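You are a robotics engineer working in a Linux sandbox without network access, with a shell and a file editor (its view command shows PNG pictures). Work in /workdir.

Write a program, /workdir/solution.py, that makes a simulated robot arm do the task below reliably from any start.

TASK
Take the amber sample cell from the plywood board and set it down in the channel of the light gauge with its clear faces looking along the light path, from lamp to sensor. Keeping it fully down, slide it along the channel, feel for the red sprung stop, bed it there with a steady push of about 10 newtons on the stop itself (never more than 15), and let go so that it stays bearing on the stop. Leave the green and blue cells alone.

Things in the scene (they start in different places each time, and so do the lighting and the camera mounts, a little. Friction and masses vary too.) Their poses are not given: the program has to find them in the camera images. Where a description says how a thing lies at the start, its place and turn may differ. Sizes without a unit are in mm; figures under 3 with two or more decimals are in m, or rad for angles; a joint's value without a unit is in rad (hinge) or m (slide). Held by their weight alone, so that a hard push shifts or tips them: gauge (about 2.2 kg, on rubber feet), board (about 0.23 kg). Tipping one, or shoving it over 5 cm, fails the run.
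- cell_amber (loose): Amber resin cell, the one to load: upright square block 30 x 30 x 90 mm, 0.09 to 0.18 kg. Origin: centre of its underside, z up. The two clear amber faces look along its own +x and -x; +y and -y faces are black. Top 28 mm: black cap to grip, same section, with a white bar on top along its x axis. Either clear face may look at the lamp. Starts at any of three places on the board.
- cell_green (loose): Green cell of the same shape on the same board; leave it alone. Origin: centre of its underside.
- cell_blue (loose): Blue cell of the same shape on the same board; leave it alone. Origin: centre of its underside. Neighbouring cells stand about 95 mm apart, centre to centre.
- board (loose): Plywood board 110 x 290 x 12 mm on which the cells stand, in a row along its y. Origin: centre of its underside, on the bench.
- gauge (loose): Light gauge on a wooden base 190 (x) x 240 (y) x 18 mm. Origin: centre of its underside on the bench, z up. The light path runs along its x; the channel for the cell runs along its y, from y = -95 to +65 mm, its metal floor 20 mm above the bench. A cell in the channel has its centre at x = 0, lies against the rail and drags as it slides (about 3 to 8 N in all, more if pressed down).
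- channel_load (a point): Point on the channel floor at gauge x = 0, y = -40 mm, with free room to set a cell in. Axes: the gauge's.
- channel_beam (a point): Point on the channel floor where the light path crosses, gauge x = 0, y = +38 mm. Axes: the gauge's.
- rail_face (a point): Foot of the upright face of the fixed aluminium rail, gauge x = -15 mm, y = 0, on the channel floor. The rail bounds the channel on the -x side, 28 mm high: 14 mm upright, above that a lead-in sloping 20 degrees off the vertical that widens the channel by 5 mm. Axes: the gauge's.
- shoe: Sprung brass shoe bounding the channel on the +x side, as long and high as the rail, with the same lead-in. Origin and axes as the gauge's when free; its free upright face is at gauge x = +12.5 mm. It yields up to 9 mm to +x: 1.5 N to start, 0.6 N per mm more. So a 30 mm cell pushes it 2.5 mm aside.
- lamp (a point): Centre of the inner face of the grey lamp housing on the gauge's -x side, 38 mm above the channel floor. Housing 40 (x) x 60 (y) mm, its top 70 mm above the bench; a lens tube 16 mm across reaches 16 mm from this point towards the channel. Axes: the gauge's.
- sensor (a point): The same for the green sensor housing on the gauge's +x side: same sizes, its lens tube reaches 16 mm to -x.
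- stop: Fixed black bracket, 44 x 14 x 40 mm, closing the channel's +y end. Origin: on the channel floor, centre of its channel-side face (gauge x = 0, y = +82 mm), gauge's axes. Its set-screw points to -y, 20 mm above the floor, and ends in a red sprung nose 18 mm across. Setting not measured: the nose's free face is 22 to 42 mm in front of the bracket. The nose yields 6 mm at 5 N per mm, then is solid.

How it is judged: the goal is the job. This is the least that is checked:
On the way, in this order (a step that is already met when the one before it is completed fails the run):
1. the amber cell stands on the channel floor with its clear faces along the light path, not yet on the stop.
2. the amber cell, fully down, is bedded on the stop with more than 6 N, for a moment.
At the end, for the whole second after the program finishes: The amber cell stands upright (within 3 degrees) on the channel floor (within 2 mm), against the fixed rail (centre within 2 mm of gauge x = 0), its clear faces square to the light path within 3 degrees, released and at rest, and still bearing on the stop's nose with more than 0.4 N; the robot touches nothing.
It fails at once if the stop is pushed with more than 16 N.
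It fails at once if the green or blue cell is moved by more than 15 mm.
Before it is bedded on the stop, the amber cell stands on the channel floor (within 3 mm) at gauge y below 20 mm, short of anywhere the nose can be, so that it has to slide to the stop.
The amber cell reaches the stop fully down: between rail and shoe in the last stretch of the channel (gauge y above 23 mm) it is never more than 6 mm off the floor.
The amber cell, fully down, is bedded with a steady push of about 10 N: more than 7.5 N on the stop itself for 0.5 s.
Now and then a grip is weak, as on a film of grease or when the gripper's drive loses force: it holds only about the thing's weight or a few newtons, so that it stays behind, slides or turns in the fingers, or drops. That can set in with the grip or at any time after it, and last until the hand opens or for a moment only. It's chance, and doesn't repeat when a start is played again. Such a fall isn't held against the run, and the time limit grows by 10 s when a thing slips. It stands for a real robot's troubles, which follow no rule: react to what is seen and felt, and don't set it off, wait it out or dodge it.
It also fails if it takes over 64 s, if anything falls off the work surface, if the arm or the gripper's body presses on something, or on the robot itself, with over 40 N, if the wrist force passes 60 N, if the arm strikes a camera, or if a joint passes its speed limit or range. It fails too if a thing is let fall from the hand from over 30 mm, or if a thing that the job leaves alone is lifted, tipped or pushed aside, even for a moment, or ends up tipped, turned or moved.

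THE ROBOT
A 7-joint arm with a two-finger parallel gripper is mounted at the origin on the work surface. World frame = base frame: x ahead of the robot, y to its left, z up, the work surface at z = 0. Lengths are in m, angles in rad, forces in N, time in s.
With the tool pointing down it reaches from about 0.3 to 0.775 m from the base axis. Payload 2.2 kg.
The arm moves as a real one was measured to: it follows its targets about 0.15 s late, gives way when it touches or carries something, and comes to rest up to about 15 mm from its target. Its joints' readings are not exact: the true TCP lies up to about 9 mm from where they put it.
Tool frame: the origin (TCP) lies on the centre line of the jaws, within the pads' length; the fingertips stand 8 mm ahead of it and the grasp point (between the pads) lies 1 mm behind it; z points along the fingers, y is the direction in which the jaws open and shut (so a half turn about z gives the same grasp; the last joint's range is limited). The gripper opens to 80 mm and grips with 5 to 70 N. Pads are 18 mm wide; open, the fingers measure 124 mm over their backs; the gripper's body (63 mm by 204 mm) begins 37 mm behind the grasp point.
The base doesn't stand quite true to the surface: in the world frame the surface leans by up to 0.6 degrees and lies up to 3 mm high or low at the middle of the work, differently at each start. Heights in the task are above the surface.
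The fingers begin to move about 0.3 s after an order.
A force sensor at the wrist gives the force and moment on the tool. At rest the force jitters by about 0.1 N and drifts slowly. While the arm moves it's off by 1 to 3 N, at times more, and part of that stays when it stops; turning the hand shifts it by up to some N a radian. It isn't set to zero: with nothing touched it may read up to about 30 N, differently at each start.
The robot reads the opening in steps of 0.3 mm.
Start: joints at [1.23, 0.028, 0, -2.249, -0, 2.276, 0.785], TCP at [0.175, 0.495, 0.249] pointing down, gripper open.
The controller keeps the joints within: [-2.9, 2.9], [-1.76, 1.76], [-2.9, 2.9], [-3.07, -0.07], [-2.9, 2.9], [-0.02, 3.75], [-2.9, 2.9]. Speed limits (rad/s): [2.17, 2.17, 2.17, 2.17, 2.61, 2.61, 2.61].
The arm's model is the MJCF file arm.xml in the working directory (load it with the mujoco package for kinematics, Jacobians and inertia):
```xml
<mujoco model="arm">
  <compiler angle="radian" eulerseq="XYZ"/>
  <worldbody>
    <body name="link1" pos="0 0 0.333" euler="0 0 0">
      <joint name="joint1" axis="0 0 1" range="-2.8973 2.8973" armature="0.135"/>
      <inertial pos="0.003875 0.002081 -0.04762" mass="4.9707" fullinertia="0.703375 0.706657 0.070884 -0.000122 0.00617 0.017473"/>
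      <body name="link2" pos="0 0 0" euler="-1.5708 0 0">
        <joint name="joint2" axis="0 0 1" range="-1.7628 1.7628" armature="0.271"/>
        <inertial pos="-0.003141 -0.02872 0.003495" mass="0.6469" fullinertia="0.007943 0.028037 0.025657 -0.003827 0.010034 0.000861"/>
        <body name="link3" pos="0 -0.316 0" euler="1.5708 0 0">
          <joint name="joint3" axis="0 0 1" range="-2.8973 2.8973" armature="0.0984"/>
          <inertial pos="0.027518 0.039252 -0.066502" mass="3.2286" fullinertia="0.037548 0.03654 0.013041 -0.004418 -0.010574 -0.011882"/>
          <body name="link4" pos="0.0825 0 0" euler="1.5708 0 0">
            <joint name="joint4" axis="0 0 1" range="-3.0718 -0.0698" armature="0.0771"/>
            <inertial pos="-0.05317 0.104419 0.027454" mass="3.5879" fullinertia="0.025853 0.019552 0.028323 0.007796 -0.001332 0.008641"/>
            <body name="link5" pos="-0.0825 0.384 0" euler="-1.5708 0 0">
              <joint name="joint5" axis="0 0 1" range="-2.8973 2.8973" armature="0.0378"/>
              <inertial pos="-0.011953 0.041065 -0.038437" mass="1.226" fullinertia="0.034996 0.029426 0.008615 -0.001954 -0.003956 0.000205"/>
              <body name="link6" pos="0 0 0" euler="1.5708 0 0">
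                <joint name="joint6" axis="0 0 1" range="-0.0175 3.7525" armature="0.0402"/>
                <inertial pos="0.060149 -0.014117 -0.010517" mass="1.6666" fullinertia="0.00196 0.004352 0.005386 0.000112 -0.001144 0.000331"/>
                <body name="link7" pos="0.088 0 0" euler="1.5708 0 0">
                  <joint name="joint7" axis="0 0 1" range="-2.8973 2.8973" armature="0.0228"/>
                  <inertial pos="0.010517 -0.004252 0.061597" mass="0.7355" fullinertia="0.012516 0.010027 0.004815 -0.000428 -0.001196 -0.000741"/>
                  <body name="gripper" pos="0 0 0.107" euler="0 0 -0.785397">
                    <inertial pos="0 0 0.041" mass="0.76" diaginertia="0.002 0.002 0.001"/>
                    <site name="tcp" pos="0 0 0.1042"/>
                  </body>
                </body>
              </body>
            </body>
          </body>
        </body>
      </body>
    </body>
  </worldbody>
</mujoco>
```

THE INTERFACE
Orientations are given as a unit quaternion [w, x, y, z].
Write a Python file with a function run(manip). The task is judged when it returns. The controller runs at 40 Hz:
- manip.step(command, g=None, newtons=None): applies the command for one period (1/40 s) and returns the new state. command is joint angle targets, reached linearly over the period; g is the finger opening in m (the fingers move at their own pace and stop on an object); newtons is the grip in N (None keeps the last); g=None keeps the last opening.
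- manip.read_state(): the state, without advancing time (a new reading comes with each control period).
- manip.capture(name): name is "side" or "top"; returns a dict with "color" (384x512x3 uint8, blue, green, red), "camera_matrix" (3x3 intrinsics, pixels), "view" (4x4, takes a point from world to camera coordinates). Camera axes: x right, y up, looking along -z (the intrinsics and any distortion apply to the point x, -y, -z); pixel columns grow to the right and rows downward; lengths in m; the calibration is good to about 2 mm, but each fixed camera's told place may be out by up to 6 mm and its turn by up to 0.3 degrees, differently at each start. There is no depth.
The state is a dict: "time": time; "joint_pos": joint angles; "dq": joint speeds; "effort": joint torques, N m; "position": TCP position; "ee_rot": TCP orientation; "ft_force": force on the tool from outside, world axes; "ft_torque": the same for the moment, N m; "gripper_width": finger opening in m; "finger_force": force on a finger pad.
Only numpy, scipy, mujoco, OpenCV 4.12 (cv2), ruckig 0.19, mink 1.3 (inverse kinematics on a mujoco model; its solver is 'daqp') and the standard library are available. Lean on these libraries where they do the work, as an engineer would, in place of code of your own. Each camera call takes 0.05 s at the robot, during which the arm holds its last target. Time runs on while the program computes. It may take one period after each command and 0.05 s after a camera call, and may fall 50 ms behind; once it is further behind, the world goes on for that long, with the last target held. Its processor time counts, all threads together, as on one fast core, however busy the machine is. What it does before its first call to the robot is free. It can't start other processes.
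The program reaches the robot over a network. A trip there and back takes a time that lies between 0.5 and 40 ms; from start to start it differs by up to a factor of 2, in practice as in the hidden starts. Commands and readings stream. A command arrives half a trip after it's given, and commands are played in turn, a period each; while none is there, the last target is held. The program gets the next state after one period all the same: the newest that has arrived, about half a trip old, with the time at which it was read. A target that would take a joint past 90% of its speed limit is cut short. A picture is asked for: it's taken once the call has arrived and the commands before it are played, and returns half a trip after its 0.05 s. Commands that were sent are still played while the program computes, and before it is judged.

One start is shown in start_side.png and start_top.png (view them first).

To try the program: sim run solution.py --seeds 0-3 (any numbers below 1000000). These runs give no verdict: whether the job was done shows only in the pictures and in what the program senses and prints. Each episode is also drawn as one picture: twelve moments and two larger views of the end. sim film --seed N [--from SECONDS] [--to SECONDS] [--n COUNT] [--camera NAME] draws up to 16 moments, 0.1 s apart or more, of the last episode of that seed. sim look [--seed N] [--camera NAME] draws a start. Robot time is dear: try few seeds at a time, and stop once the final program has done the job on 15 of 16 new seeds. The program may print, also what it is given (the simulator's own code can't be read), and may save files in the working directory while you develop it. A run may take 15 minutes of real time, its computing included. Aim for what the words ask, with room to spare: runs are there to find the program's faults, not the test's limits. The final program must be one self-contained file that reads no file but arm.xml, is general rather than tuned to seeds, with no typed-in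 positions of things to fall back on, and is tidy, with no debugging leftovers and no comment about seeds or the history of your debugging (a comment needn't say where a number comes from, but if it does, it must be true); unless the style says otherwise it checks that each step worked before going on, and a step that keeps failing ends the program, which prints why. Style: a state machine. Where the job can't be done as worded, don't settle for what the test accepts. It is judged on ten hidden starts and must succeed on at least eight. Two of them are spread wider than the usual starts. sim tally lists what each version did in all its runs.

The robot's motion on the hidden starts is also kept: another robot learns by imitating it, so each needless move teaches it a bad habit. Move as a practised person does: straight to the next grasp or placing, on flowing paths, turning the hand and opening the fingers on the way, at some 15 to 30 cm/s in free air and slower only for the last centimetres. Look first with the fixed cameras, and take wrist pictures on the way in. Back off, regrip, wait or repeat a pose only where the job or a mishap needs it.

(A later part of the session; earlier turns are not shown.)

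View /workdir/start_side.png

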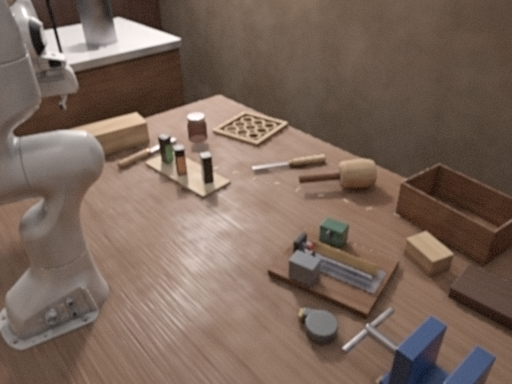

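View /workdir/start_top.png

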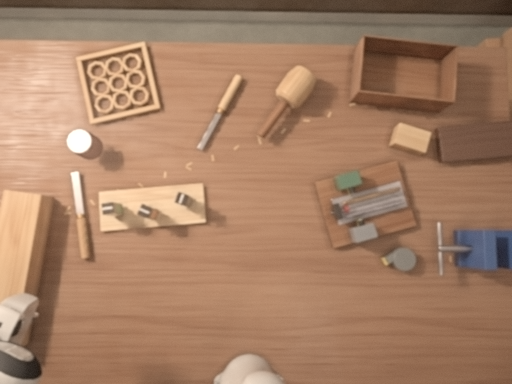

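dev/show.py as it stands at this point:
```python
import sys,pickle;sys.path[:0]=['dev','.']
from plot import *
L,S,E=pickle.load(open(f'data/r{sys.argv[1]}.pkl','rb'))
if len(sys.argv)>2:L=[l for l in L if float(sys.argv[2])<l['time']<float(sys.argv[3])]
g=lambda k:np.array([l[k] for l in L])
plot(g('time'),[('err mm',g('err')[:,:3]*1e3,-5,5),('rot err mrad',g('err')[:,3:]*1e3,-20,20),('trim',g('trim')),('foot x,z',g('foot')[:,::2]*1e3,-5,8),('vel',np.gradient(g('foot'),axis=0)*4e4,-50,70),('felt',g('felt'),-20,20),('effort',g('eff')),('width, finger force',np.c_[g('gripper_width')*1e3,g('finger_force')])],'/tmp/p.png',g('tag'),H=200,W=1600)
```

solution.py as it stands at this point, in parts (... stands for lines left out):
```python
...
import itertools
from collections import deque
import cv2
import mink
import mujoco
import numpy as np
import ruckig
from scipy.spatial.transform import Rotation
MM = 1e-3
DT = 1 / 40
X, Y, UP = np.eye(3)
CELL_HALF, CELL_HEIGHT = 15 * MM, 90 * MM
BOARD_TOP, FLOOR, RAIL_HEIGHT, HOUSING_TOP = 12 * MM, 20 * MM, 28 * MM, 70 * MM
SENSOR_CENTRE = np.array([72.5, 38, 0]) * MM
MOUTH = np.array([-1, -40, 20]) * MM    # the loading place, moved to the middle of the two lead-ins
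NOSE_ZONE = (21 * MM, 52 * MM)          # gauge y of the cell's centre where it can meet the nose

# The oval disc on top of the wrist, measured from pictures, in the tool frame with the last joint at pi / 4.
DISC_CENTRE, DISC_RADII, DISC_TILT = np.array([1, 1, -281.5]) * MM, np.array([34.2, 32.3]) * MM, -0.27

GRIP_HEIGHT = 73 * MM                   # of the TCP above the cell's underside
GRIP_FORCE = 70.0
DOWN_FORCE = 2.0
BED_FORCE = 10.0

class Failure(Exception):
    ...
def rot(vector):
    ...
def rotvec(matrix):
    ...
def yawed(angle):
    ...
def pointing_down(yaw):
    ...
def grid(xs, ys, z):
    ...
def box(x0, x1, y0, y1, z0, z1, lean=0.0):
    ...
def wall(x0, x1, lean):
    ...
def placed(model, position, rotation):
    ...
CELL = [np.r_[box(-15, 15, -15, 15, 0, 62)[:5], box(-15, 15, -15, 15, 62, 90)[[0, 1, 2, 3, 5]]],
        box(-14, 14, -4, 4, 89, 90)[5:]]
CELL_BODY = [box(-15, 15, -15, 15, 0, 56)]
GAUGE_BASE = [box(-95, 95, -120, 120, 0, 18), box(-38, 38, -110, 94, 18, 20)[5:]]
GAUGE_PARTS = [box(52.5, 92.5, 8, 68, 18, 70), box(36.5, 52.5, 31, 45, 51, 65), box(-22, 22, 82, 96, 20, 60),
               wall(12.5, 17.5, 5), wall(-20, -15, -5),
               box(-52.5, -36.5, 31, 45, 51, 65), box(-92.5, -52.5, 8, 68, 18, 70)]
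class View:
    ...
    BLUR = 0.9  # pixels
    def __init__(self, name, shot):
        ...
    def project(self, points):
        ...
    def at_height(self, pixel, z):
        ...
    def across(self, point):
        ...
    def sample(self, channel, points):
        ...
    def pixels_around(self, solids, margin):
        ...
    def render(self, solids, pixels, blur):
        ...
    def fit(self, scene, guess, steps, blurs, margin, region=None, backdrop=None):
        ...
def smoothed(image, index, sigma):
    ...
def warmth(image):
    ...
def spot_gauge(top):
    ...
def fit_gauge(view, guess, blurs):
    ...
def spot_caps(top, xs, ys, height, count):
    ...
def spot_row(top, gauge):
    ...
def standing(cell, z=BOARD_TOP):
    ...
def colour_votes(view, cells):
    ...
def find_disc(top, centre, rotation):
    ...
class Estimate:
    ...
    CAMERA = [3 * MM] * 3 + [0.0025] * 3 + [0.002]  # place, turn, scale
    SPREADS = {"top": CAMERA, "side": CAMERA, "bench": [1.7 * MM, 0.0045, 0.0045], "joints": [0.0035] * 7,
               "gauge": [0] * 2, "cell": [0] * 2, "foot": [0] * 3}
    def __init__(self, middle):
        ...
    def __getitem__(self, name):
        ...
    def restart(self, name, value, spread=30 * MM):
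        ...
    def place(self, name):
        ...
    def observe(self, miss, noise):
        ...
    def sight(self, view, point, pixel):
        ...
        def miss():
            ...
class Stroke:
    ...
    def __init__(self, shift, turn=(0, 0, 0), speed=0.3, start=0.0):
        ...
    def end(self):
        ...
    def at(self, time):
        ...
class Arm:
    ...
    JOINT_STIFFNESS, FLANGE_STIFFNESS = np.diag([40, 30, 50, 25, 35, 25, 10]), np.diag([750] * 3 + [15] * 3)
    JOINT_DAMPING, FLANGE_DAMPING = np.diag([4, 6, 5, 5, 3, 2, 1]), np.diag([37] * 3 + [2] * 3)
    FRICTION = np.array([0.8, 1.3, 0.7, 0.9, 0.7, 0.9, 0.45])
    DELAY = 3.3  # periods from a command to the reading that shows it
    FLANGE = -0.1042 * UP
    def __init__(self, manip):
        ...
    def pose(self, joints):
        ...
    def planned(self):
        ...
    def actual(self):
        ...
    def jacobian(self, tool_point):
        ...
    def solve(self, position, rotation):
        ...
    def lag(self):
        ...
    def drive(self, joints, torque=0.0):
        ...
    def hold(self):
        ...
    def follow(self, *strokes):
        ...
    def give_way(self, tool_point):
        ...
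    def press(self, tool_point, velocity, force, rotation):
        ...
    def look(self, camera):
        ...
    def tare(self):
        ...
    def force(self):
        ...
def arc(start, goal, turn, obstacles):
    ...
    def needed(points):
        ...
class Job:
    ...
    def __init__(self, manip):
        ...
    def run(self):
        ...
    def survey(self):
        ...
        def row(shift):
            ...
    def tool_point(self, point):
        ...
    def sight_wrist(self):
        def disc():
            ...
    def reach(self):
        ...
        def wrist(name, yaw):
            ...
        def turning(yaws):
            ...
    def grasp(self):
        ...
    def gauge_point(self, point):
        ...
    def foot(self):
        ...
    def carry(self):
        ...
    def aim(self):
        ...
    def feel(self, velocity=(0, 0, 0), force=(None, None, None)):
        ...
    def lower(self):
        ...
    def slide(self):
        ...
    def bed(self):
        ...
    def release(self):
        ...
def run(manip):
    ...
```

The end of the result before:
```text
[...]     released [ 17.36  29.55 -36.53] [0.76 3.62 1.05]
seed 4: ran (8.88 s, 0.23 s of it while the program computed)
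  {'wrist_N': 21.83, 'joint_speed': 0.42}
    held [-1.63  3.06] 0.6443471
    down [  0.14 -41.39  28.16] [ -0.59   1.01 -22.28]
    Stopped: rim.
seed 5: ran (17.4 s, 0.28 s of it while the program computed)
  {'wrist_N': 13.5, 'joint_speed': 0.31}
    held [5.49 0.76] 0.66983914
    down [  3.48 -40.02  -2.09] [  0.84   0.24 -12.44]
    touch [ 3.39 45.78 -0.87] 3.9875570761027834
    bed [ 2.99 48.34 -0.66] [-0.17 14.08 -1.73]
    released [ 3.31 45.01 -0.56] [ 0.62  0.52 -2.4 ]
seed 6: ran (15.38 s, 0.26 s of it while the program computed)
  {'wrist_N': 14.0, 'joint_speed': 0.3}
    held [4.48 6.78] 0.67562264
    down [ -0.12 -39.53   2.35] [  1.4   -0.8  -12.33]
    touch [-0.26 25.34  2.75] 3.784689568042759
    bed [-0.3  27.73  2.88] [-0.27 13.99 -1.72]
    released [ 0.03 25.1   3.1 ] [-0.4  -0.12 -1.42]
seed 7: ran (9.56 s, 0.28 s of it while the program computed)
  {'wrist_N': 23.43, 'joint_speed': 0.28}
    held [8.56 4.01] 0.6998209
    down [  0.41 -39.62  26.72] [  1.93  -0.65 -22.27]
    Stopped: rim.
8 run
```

```bash
cd /workdir; python3 dev/show.py 3; cat > dev/held.py <<'E'
import sys,pickle;sys.path[:0]=['dev','.']
from solution import *
r=[]
for sd in sys.argv[1:]:
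    L,S,E=pickle.load(open(f'data/r{sd}.pkl','rb'))
    n,sh,s,tag,i=[a for a in S if a[0]=='side' and a[3]=='aim'][0]
    v=View(n,sh);R=Rotation.from_quat(s['ee_rot'],scalar_first=True).as_matrix();p=s['position'];u=v.project(p+R[:,2]*.04)
    print(sd,v.across(p).T.round(2).tolist(),(E['foot']*1e3).round(1),round(s['gripper_width']*1e3,1),round(s['finger_force']))
    k=8;M=np.array([[k,0,220-k*u[0]],[0,k,260-k*u[1]]]);im=cv2.warpAffine(sh['color'],M,(440,520),flags=cv2.INTER_CUBIC)
    r.append(cv2.convertScaleAbs(im,alpha=120/im.mean()))
cv2.imwrite('/tmp/z.png',np.vstack([np.hstack(r[i:i+4]) for i in range(0,len(r),4)]))
E
python3 dev/held.py 0 1 2 3 4 5 6 7; ls -t pics | head -8
```

View /tmp/z.png

View /tmp/p.png

```text
0 [[-0.52, 0.84, 0.18], [0.58, 0.18, 0.79]] [ 0.  -0.  70.5] 30.4 67
1 [[-0.46, 0.88, 0.15], [0.56, 0.15, 0.81]] [ 6.4 -0.1 68.4] 30.1 69
2 [[-0.54, 0.82, 0.19], [0.58, 0.19, 0.79]] [-0.8 -0.1 67.5] 29.8 70
3 [[-0.46, 0.87, 0.15], [0.54, 0.15, 0.83]] [10.5 -0.1 58.4] 0.3 0
4 [[-0.55, 0.82, 0.18], [0.53, 0.18, 0.83]] [ 1.6  0.  72. ] 30.1 68
5 [[-0.59, 0.78, 0.2], [0.54, 0.2, 0.82]] [-1.3 -0.  70. ] 30.4 66
6 [[-0.54, 0.82, 0.17], [0.52, 0.17, 0.84]] [ 0.1 -0.  71.3] 29.8 70
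7 [[-0.46, 0.88, 0.15], [0.55, 0.15, 0.82]] [ 2.1 -0.  70.2] 29.8 69
film_55_7.png
film_55_6.png
film_55_5.png
film_55_4.png
film_55_3.png
film_55_2.png
film_55_1.png
film_55_0.png
```

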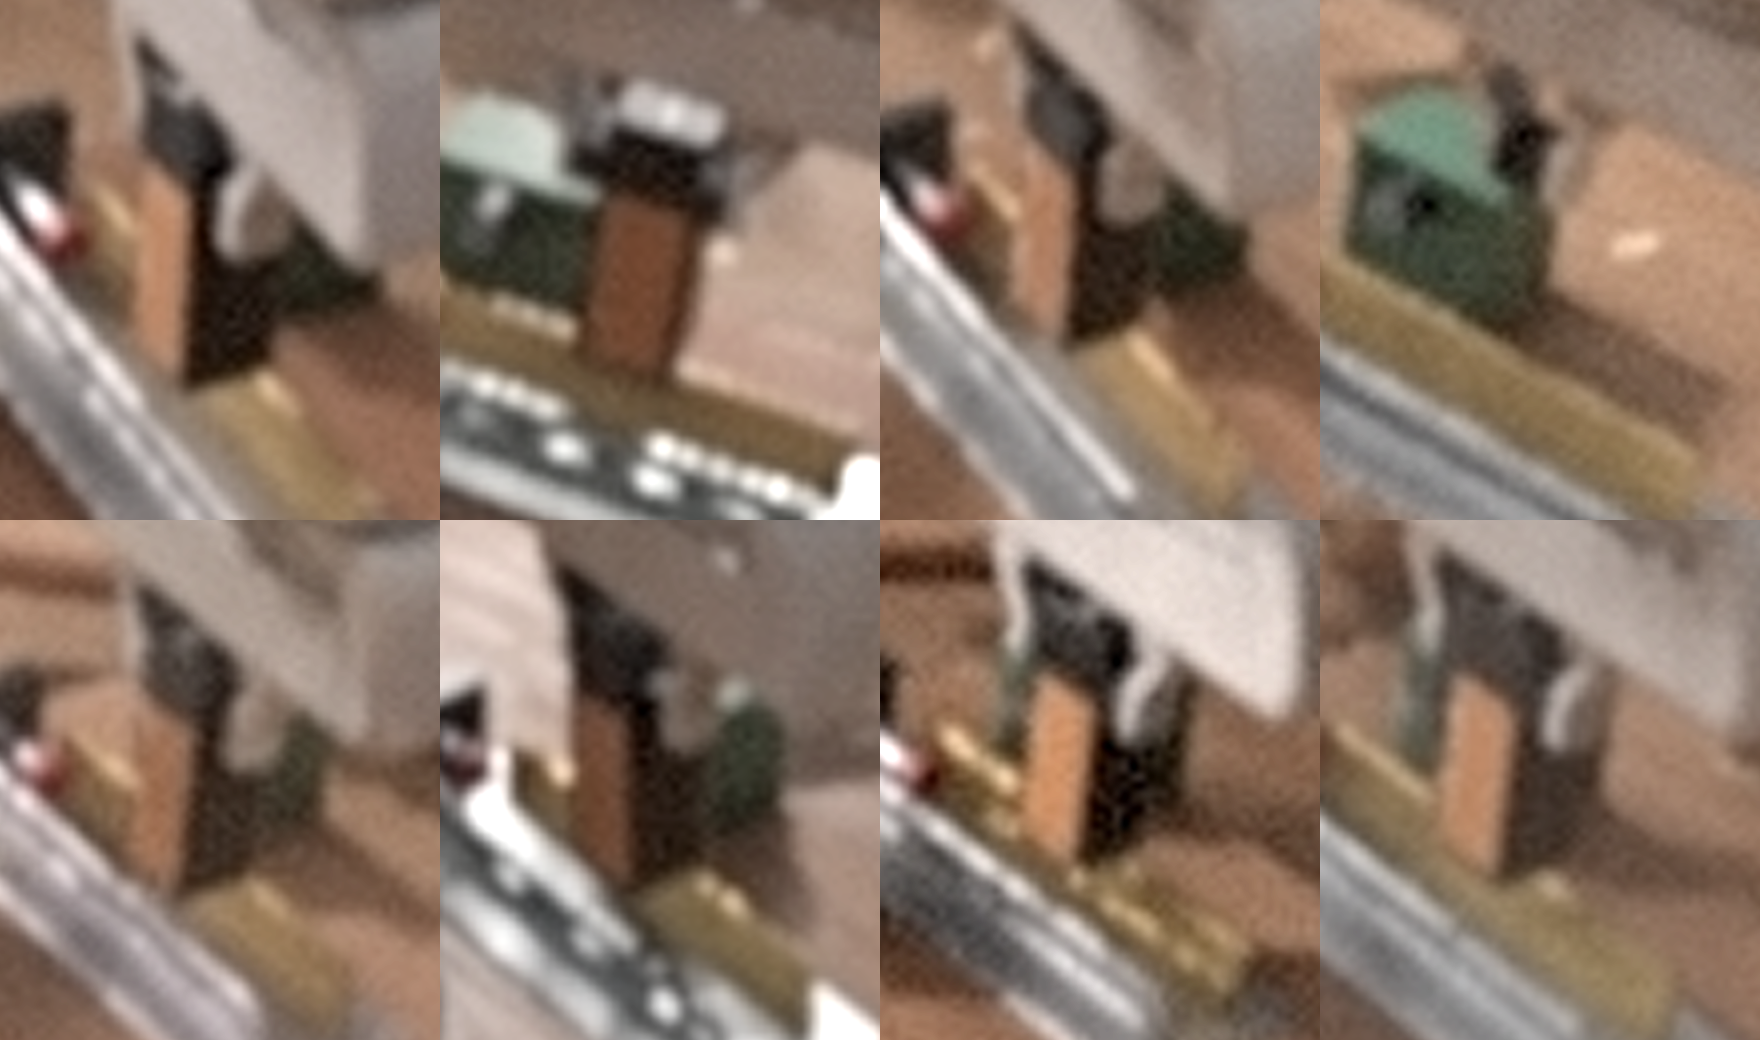

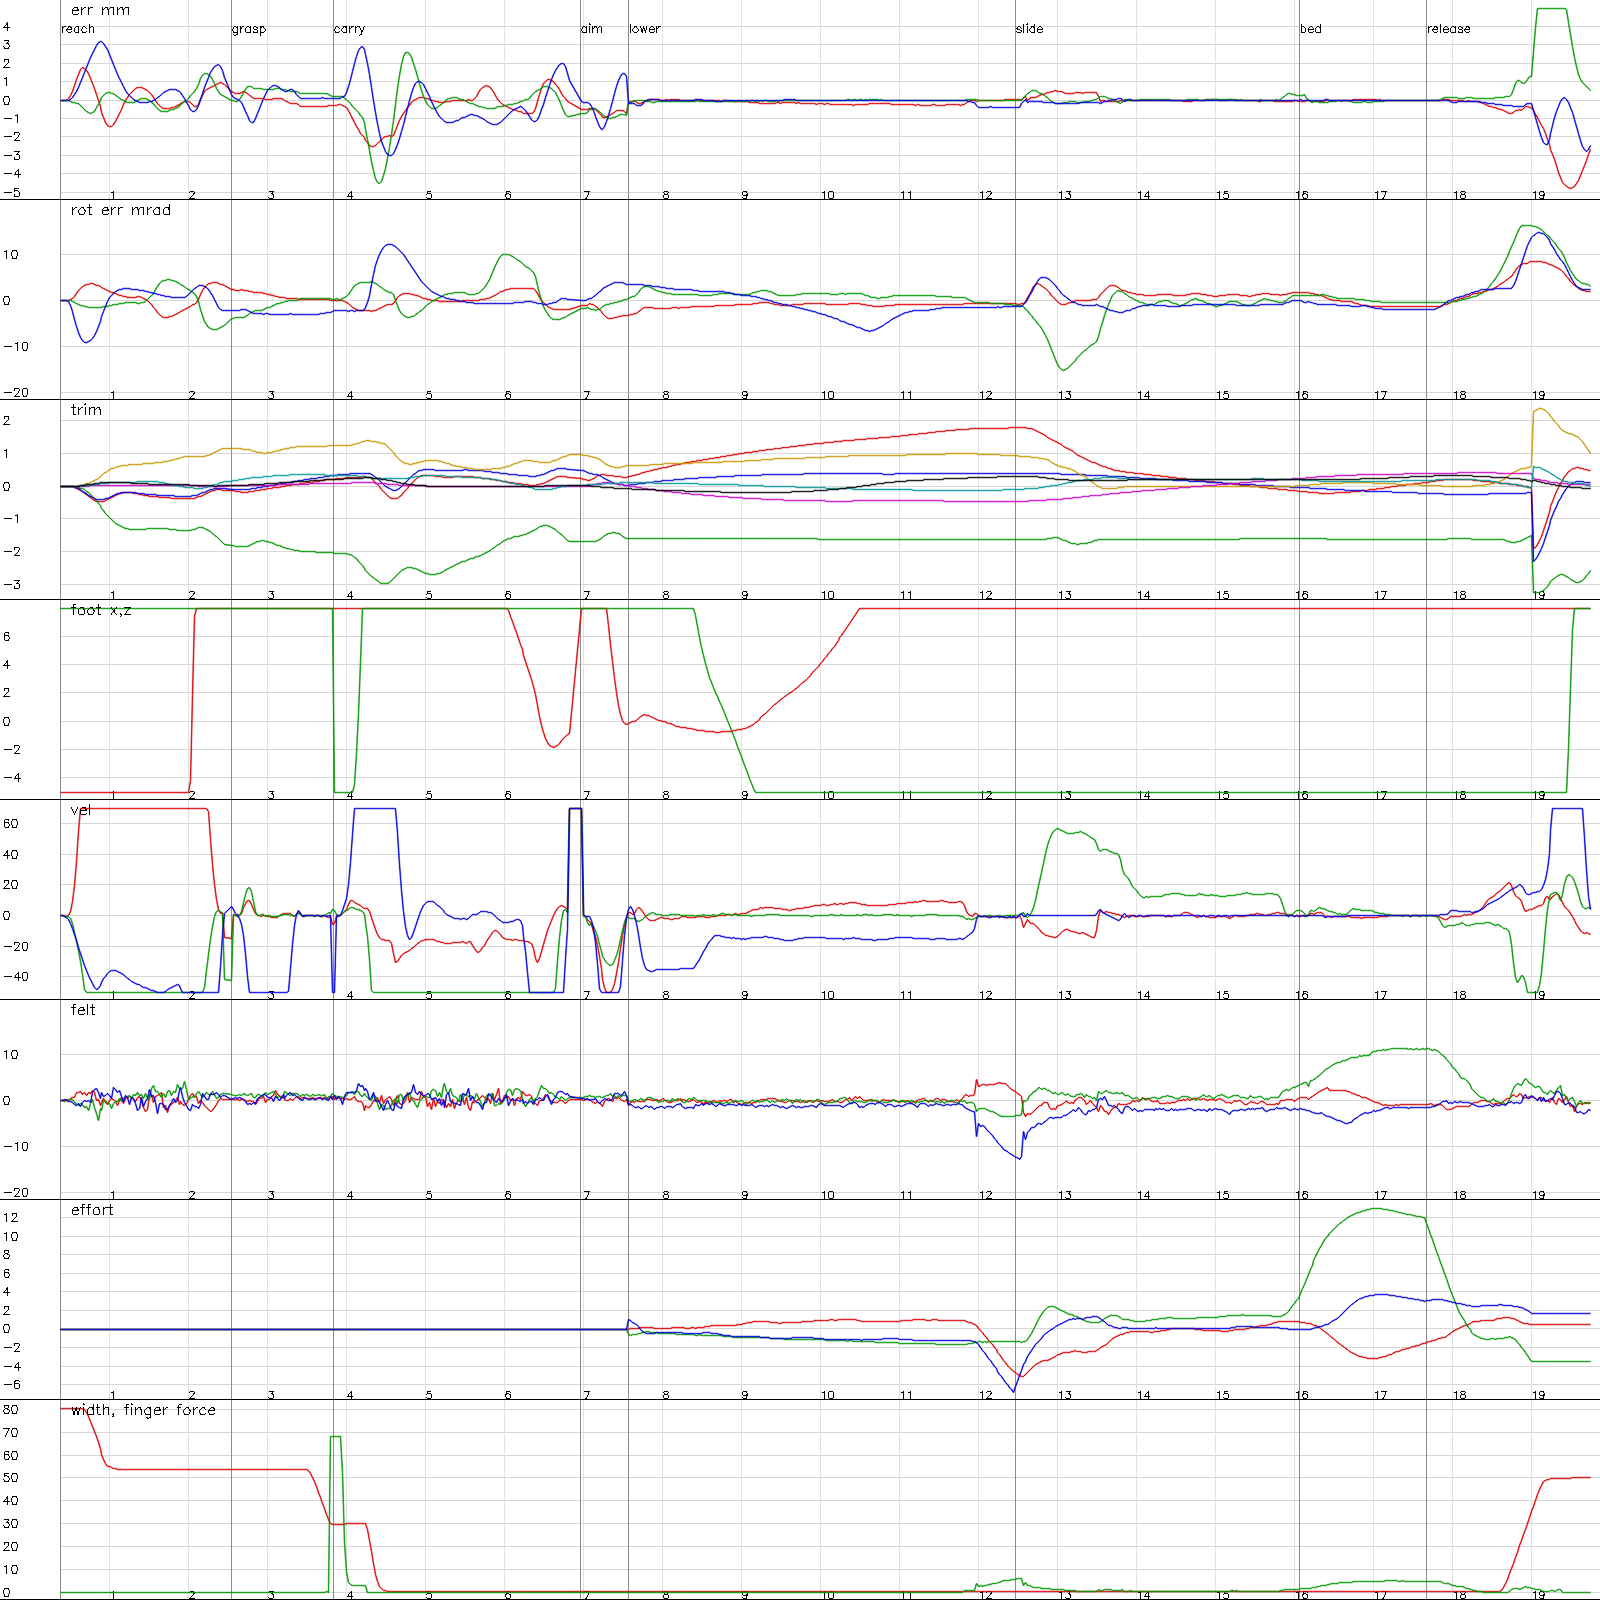

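```bash
cd /workdir; sed -i 's/np.array(\[1, 1, -281.5\])/np.array([1, 2.7, -281.5])/' dev/a_vision.py; cat dev/a_vision.py dev/b_arm.py dev/c_job.py > solution.py; cat > dev/replay.py <<'E'
import sys,pickle;sys.path[:0]=['dev','.']
from solution import *
np.set_printoptions(precision=1,suppress=True,linewidth=200,floatmode='fixed')
class F:
    def __init__(s,S):s.S=list(S);s.s=S[0][2]
    def read_state(s):return s.s
    def capture(s,n):a=s.S.pop(0);assert a[0]==n;s.s=a[2];return a[1]
def tile(v,c,sol):
    k=8;u=v.project(c);M=np.array([[k,0,220-k*u[0]],[0,k,230-k*u[1]]]);im=cv2.warpAffine(v.image,M,(440,460),flags=cv2.INTER_CUBIC);im=cv2.convertScaleAbs(im,alpha=120/im.mean())
    for q in v.project(sol.reshape(-1,3)):cv2.circle(im,tuple((M@[*q,1]).round().astype(int)),2,(255,0,255),-1)
    return im
r=[];r2=[]
for sd in sys.argv[1:]:
    L,S,E=pickle.load(open(f'data/r{sd}.pkl','rb'));j=Job(F(S));j.survey();e=j.estimate;a=j.arm
    ch=[l for l in L if l['tag']=='slide'];ch=ch[20] if ch else L[-1]
    def truth():
        o=a.state;a.state=ch;f=j.foot()*1e3;a.state=o;return f[::2]
    j.sight_wrist();a.state=[l for l in L if l['tag']=='grasp'][-1];H=a.actual()[1]
    e.restart("foot", GRIP_HEIGHT * UP, np.array([10, 0.2, 10]) * MM)
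    e.observe(lambda: ((j.tool_point(e["foot"]) - e.place("cell") - BOARD_TOP * UP) @ H)[::2], 0.7 * MM)
    t0=truth();j.sight_wrist();t1=truth()
    side=a.look('side');foot,R=j.tool_point(e['foot']),a.actual()[1]@pointing_down(0);ac=side.across(foot)
    sh,m=side.fit(lambda p: placed(CELL, foot + ac @ p, R), [0, 0], [MM, MM], [2,2, 1, 1, 0, 0, 0,0,0], 4,placed(CELL_BODY, foot, R), j.first["side"].image)
    e.sight(side, lambda: j.tool_point(e["foot"]), side.project(foot + ac @ sh));t2=truth()
    r.append(tile(side,foot+.04*UP,placed(CELL, foot + ac @ sh, R)[0]))
    print(sd,'yaw %4.0f'%np.degrees(np.arctan2(H[1,0],H[0,0])),t0,t1,t2,'shift',sh*1e3,end=' ')
    if L[-1]['tag']=='release':
        v=View('side',S[-1][1]);f=j.gauge_point([0,[l for l in L if l['finger_force']>30][-1]['foot'][1],.02])
        s_,t_,c_=np.split(e['side'],[3,6]);f=v.centre+s_+rot(t_)@(f-v.centre);u=v.project(f);f=v.at_height(u+c_*(u-v.middle),f[2])
        sc=lambda p:placed(CELL,f+j.axes[:,:2]@p,j.axes);p,m=v.fit(sc,[0,0],[MM,MM],[2,1,1,0,0,0,0],3,placed([box(-15,15,-15,15,35,85)],f,j.axes),j.first['side'].image);print('final',p*1e3,end='')
        r2.append(tile(v,f+.04*UP,sc(p)[0]))
    print()
r+=r2;r+=[r[0]*0]*(-len(r)%4)
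cv2.imwrite('/tmp/z.png',np.vstack([np.hstack(r[i:i+4]) for i in range(0,len(r),4)]))
E
python3 dev/replay.py 0 1 2 4 5 6 7
```

View /tmp/z.png

```text
0 yaw   37 [ 3.9 -1.2] [ 3.1 -1.4] [ 2.8 -0.2] shift [ 2.8 -0.1] final [4.8 5.4]
1 yaw  -47 [-1.8 25.5] [-1.0 24.9] [-1.0 25.8] shift [ 4.4 -3.0] 
2 yaw   40 [ 2.0 -2.4] [ 1.8 -2.5] [0.4 1.0] shift [6.7 7.8] final [2.1 2.5]
4 yaw   84 [-3.7 27.4] [-6.5 26.8] [-6.5 27.2] shift [ 4.8 -0.5] 
5 yaw   75 [ 6.2 -2.9] [ 5.1 -3.0] [ 2.9 -1.1] shift [5.4 2.1] final [3.8 5.4]
6 yaw   13 [-0.7  0.7] [0.5 0.5] [0.7 2.4] shift [3.9 6.6] final [4.4 4.2]
7 yaw  -18 [-0.3 23.6] [-0.2 23.4] [ 1.5 26.2] shift [8.8 3.2]
```

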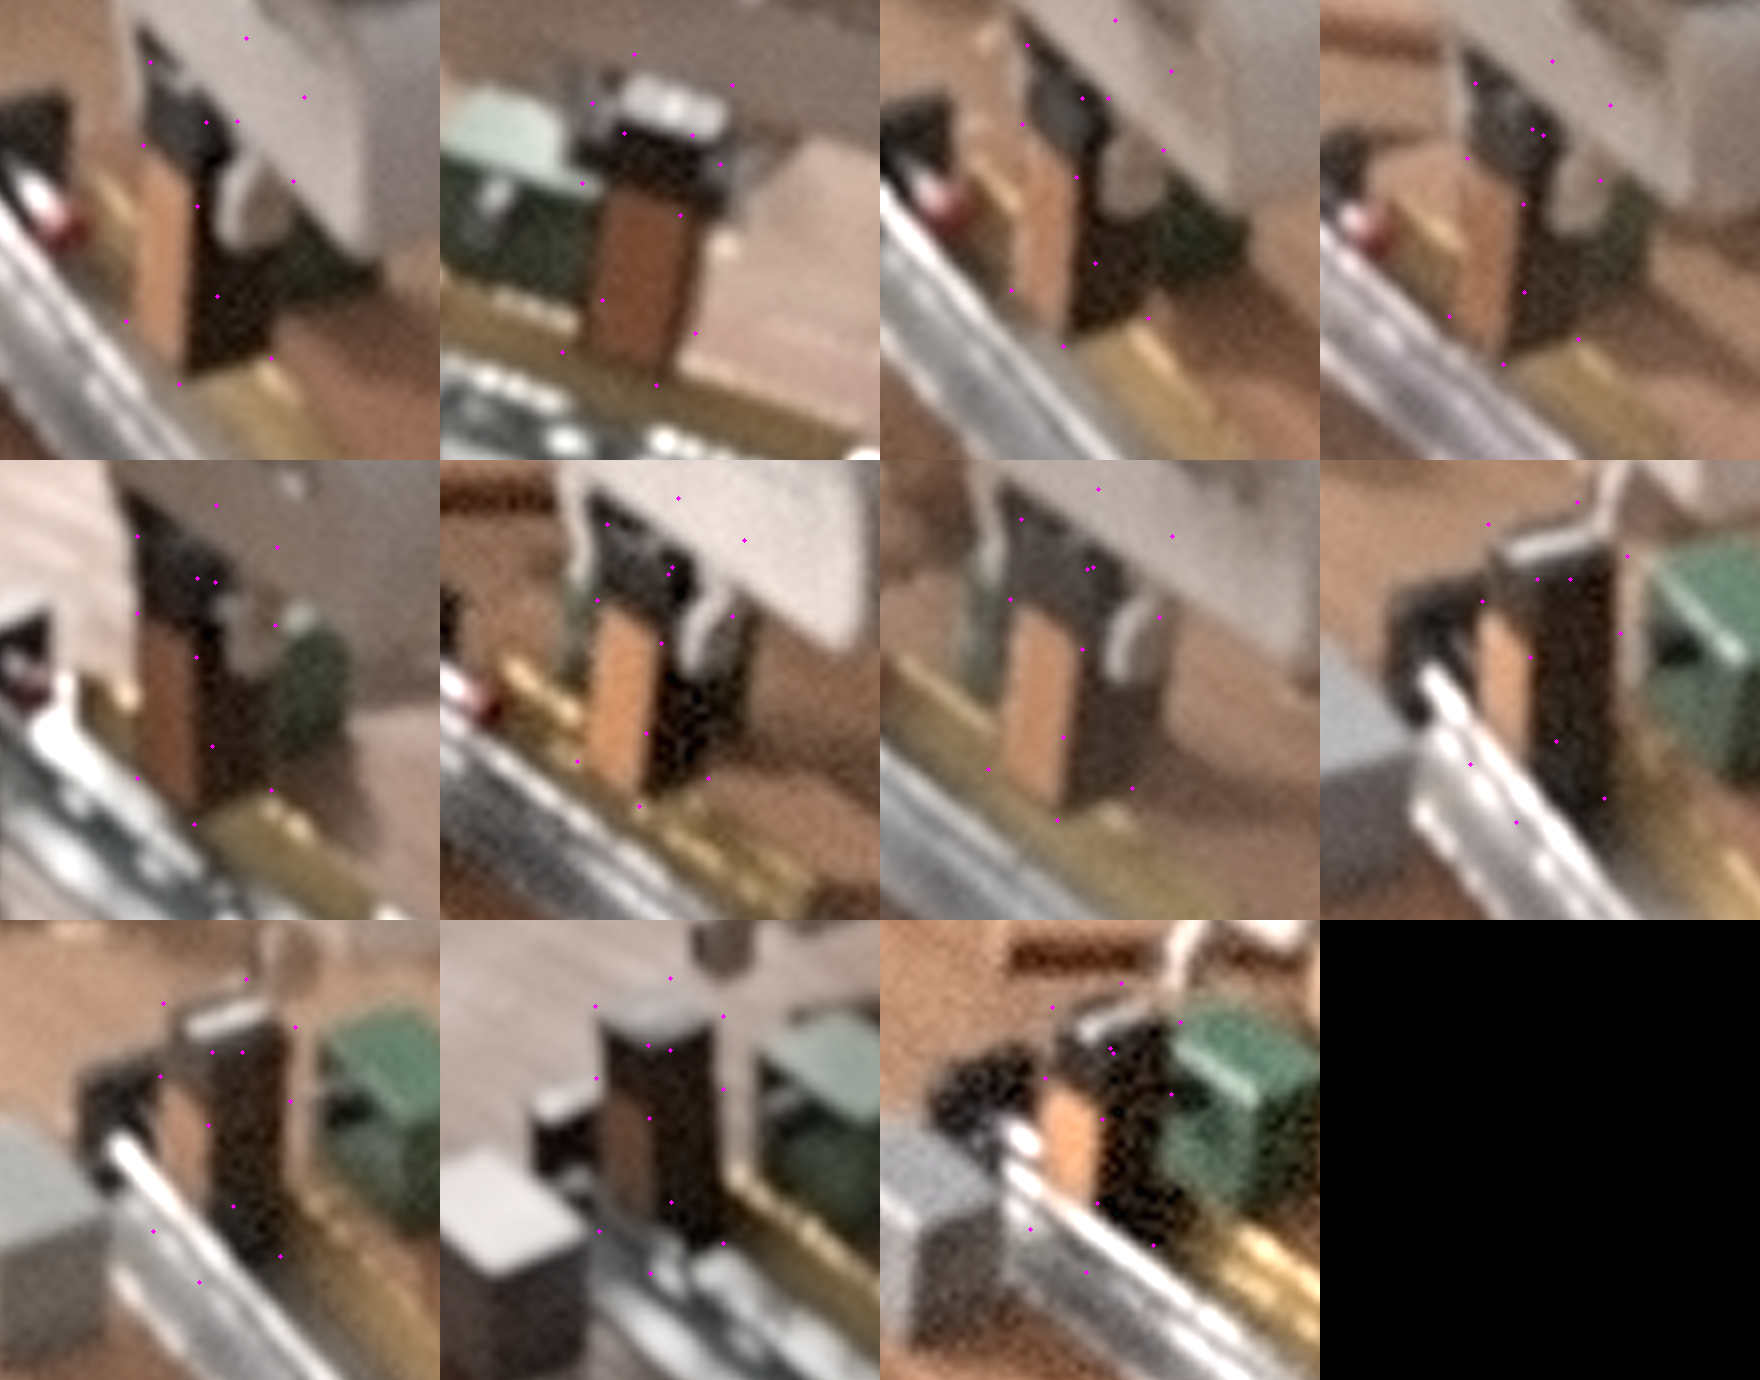

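```bash
cd /workdir; cat > dev/t6.py <<'E'
import sys,pickle;sys.path[:0]=['dev','.']
from solution import *
np.set_printoptions(precision=3,suppress=True,linewidth=200)
C=pickle.load(open('data/cells.pkl','rb'))
def model(h,H,w,z0,z1,bl,bw): return [box(-h,h,-h,h,0,H),box(-h,h,-w,w,z0,z1)[:2],box(-bl,bl,-bw,bw,H-1,H)[5:]]
for gam in(1,1.5,2.2):
 for bl in(.6,.75,.9):
  R=[]
  for i in [0,2,3,7,9,12,13,20,21,22,23,25,27,28,29,31,32,34,37]:
    d=pickle.load(open(f'data/s{i}.pkl','rb'));v=View('side',d['side'][0]);v.image=np.mean([a['color'] for a in d['side']],0).astype(np.float32);v.image=(v.image/128)**gam*128;v.BLUR=bl
    for c in C[i][0]:
        c=c+[*C[i][1],0];ray=(c[:2]-v.centre[:2]);
        if abs(ray@[np.cos(c[2]),np.sin(c[2])])/np.linalg.norm(ray)<.5:continue
        sc=lambda p:placed(model(*p[2:]),[*p[:2],.012],yawed(c[2]))
        x,m=v.fit(sc,[*c[:2],15,90,13,2,60,14,4],[MM,MM]+[.5]*7,[0]*12,2);R.append([*x[2:],m])
  print(gam,bl,np.median(R,0),np.std(R,0))
for sd in(1,4,7,0,2,5,6):
    L,S,E=pickle.load(open(f'data/r{sd}.pkl','rb'));lo=[l for l in L if l['tag']=='lower'];A=lo[0]['axes']
    f,m=[(np.mean([l[k] for l in lo[-2:]],0)-np.mean([l[k] for l in lo[:4]],0))@A for k in('ft_force','ft_torque')]
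    R=Rotation.from_quat(lo[-1]['ee_rot'],scalar_first=True).as_matrix();r=(R@(E['foot']+[0,0,.2112]))@A;mm=m-np.cross(r,f);print(sd,f,m,'cop',-mm[1]/f[2]*1e3,mm[0]/f[2]*1e3)
    b=[l for l in L if l['tag']=='bed']
    if b:
        f,m=[(np.mean([l[k] for l in b[-8:]],0)-np.mean([l[k] for l in lo[:4]],0))@A for k in('ft_force','ft_torque')];print('   bed',f,m,m[0]/f[1])
E
OMP_NUM_THREADS=1 OPENBLAS_NUM_THREADS=1 python3 dev/t6.py
```

```text
1 0.6 [13.538 90.035 12.941 -0.331 62.743 16.137  5.686  0.857] [0.539 4.574 1.414 7.111 4.77  2.258 0.9   0.086]
1 0.75 [13.559 90.196 12.698  1.277 62.791 15.955  5.242  0.864] [0.461 2.027 1.517 6.889 2.129 2.297 1.439 0.069]
1 0.9 [13.558 90.576 12.752  2.934 63.543 15.588  4.886  0.87 ] [0.484 2.171 1.698 7.125 2.165 2.707 3.065 0.068]
1.5 0.6 [13.825 90.746 12.731  0.294 62.822 15.867  5.438  0.833] [0.61  3.657 1.36  6.876 4.288 2.705 1.288 0.098]
1.5 0.75 [13.836 91.203 12.419  2.832 63.457 15.52   4.96   0.843] [0.41  2.111 1.636 6.998 2.178 2.379 1.317 0.078]
1.5 0.9 [13.868 91.737 12.495  4.195 63.561 14.757  4.432  0.848] [0.451 2.464 1.944 7.627 2.439 2.711 3.148 0.077]
2.2 0.6 [14.163 91.483 12.376  1.578 62.995 14.314  5.11   0.807] [0.688 3.779 1.737 7.472 4.398 2.69  1.547 0.126]
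2.2 0.75 [14.19  91.748 12.176  3.546 63.302 14.132  4.734  0.813] [0.427 3.552 2.053 8.416 3.58  2.199 1.29  0.091]
2.2 0.9 [14.294 91.976 12.145  5.284 63.713 13.898  3.972  0.815] [0.408 2.763 2.539 8.263 2.999 2.374 1.874 0.091]
1 [-1.655  2.917 22.29 ] [ 0.787 -0.004  0.066] cop 12.339420138823197 2.2956853959204784
4 [ 0.311 -1.635 21.163] [-0.28   0.275  0.011] cop -18.11686328640897 8.429745150281867
7 [-2.312  0.286 21.748] [0.326 0.175 0.016] cop 18.80706413747507 12.564315903836938
0 [-2.304 -0.25  12.635] [0.168 0.539 0.046] cop 8.223159875238899 19.005290419912576
   bed [ -0.47  -16.473   2.551] [-4.069  0.122  0.117] 0.24701767227704155
2 [ 0.45   0.951 10.745] [0.249 0.167 0.078] cop -27.47003908728031 -0.7306000033901917
   bed [  0.851 -15.788   1.852] [-4.069 -0.053  0.111] 0.25771363048655643
5 [-0.841 -0.292 11.606] [ 0.064  0.292 -0.118] cop -5.21146520073017 12.885794863977734
   bed [  0.196 -14.204   1.144] [-3.457 -0.014 -0.073] 0.24340143997716324
6 [-1.635  0.544 11.929] [0.243 0.549 0.022] cop -8.535664235260498 8.296142529216862
   bed [  0.027 -14.25    1.58 ] [-3.586  0.05  -0.029] 0.2516299408838524
```

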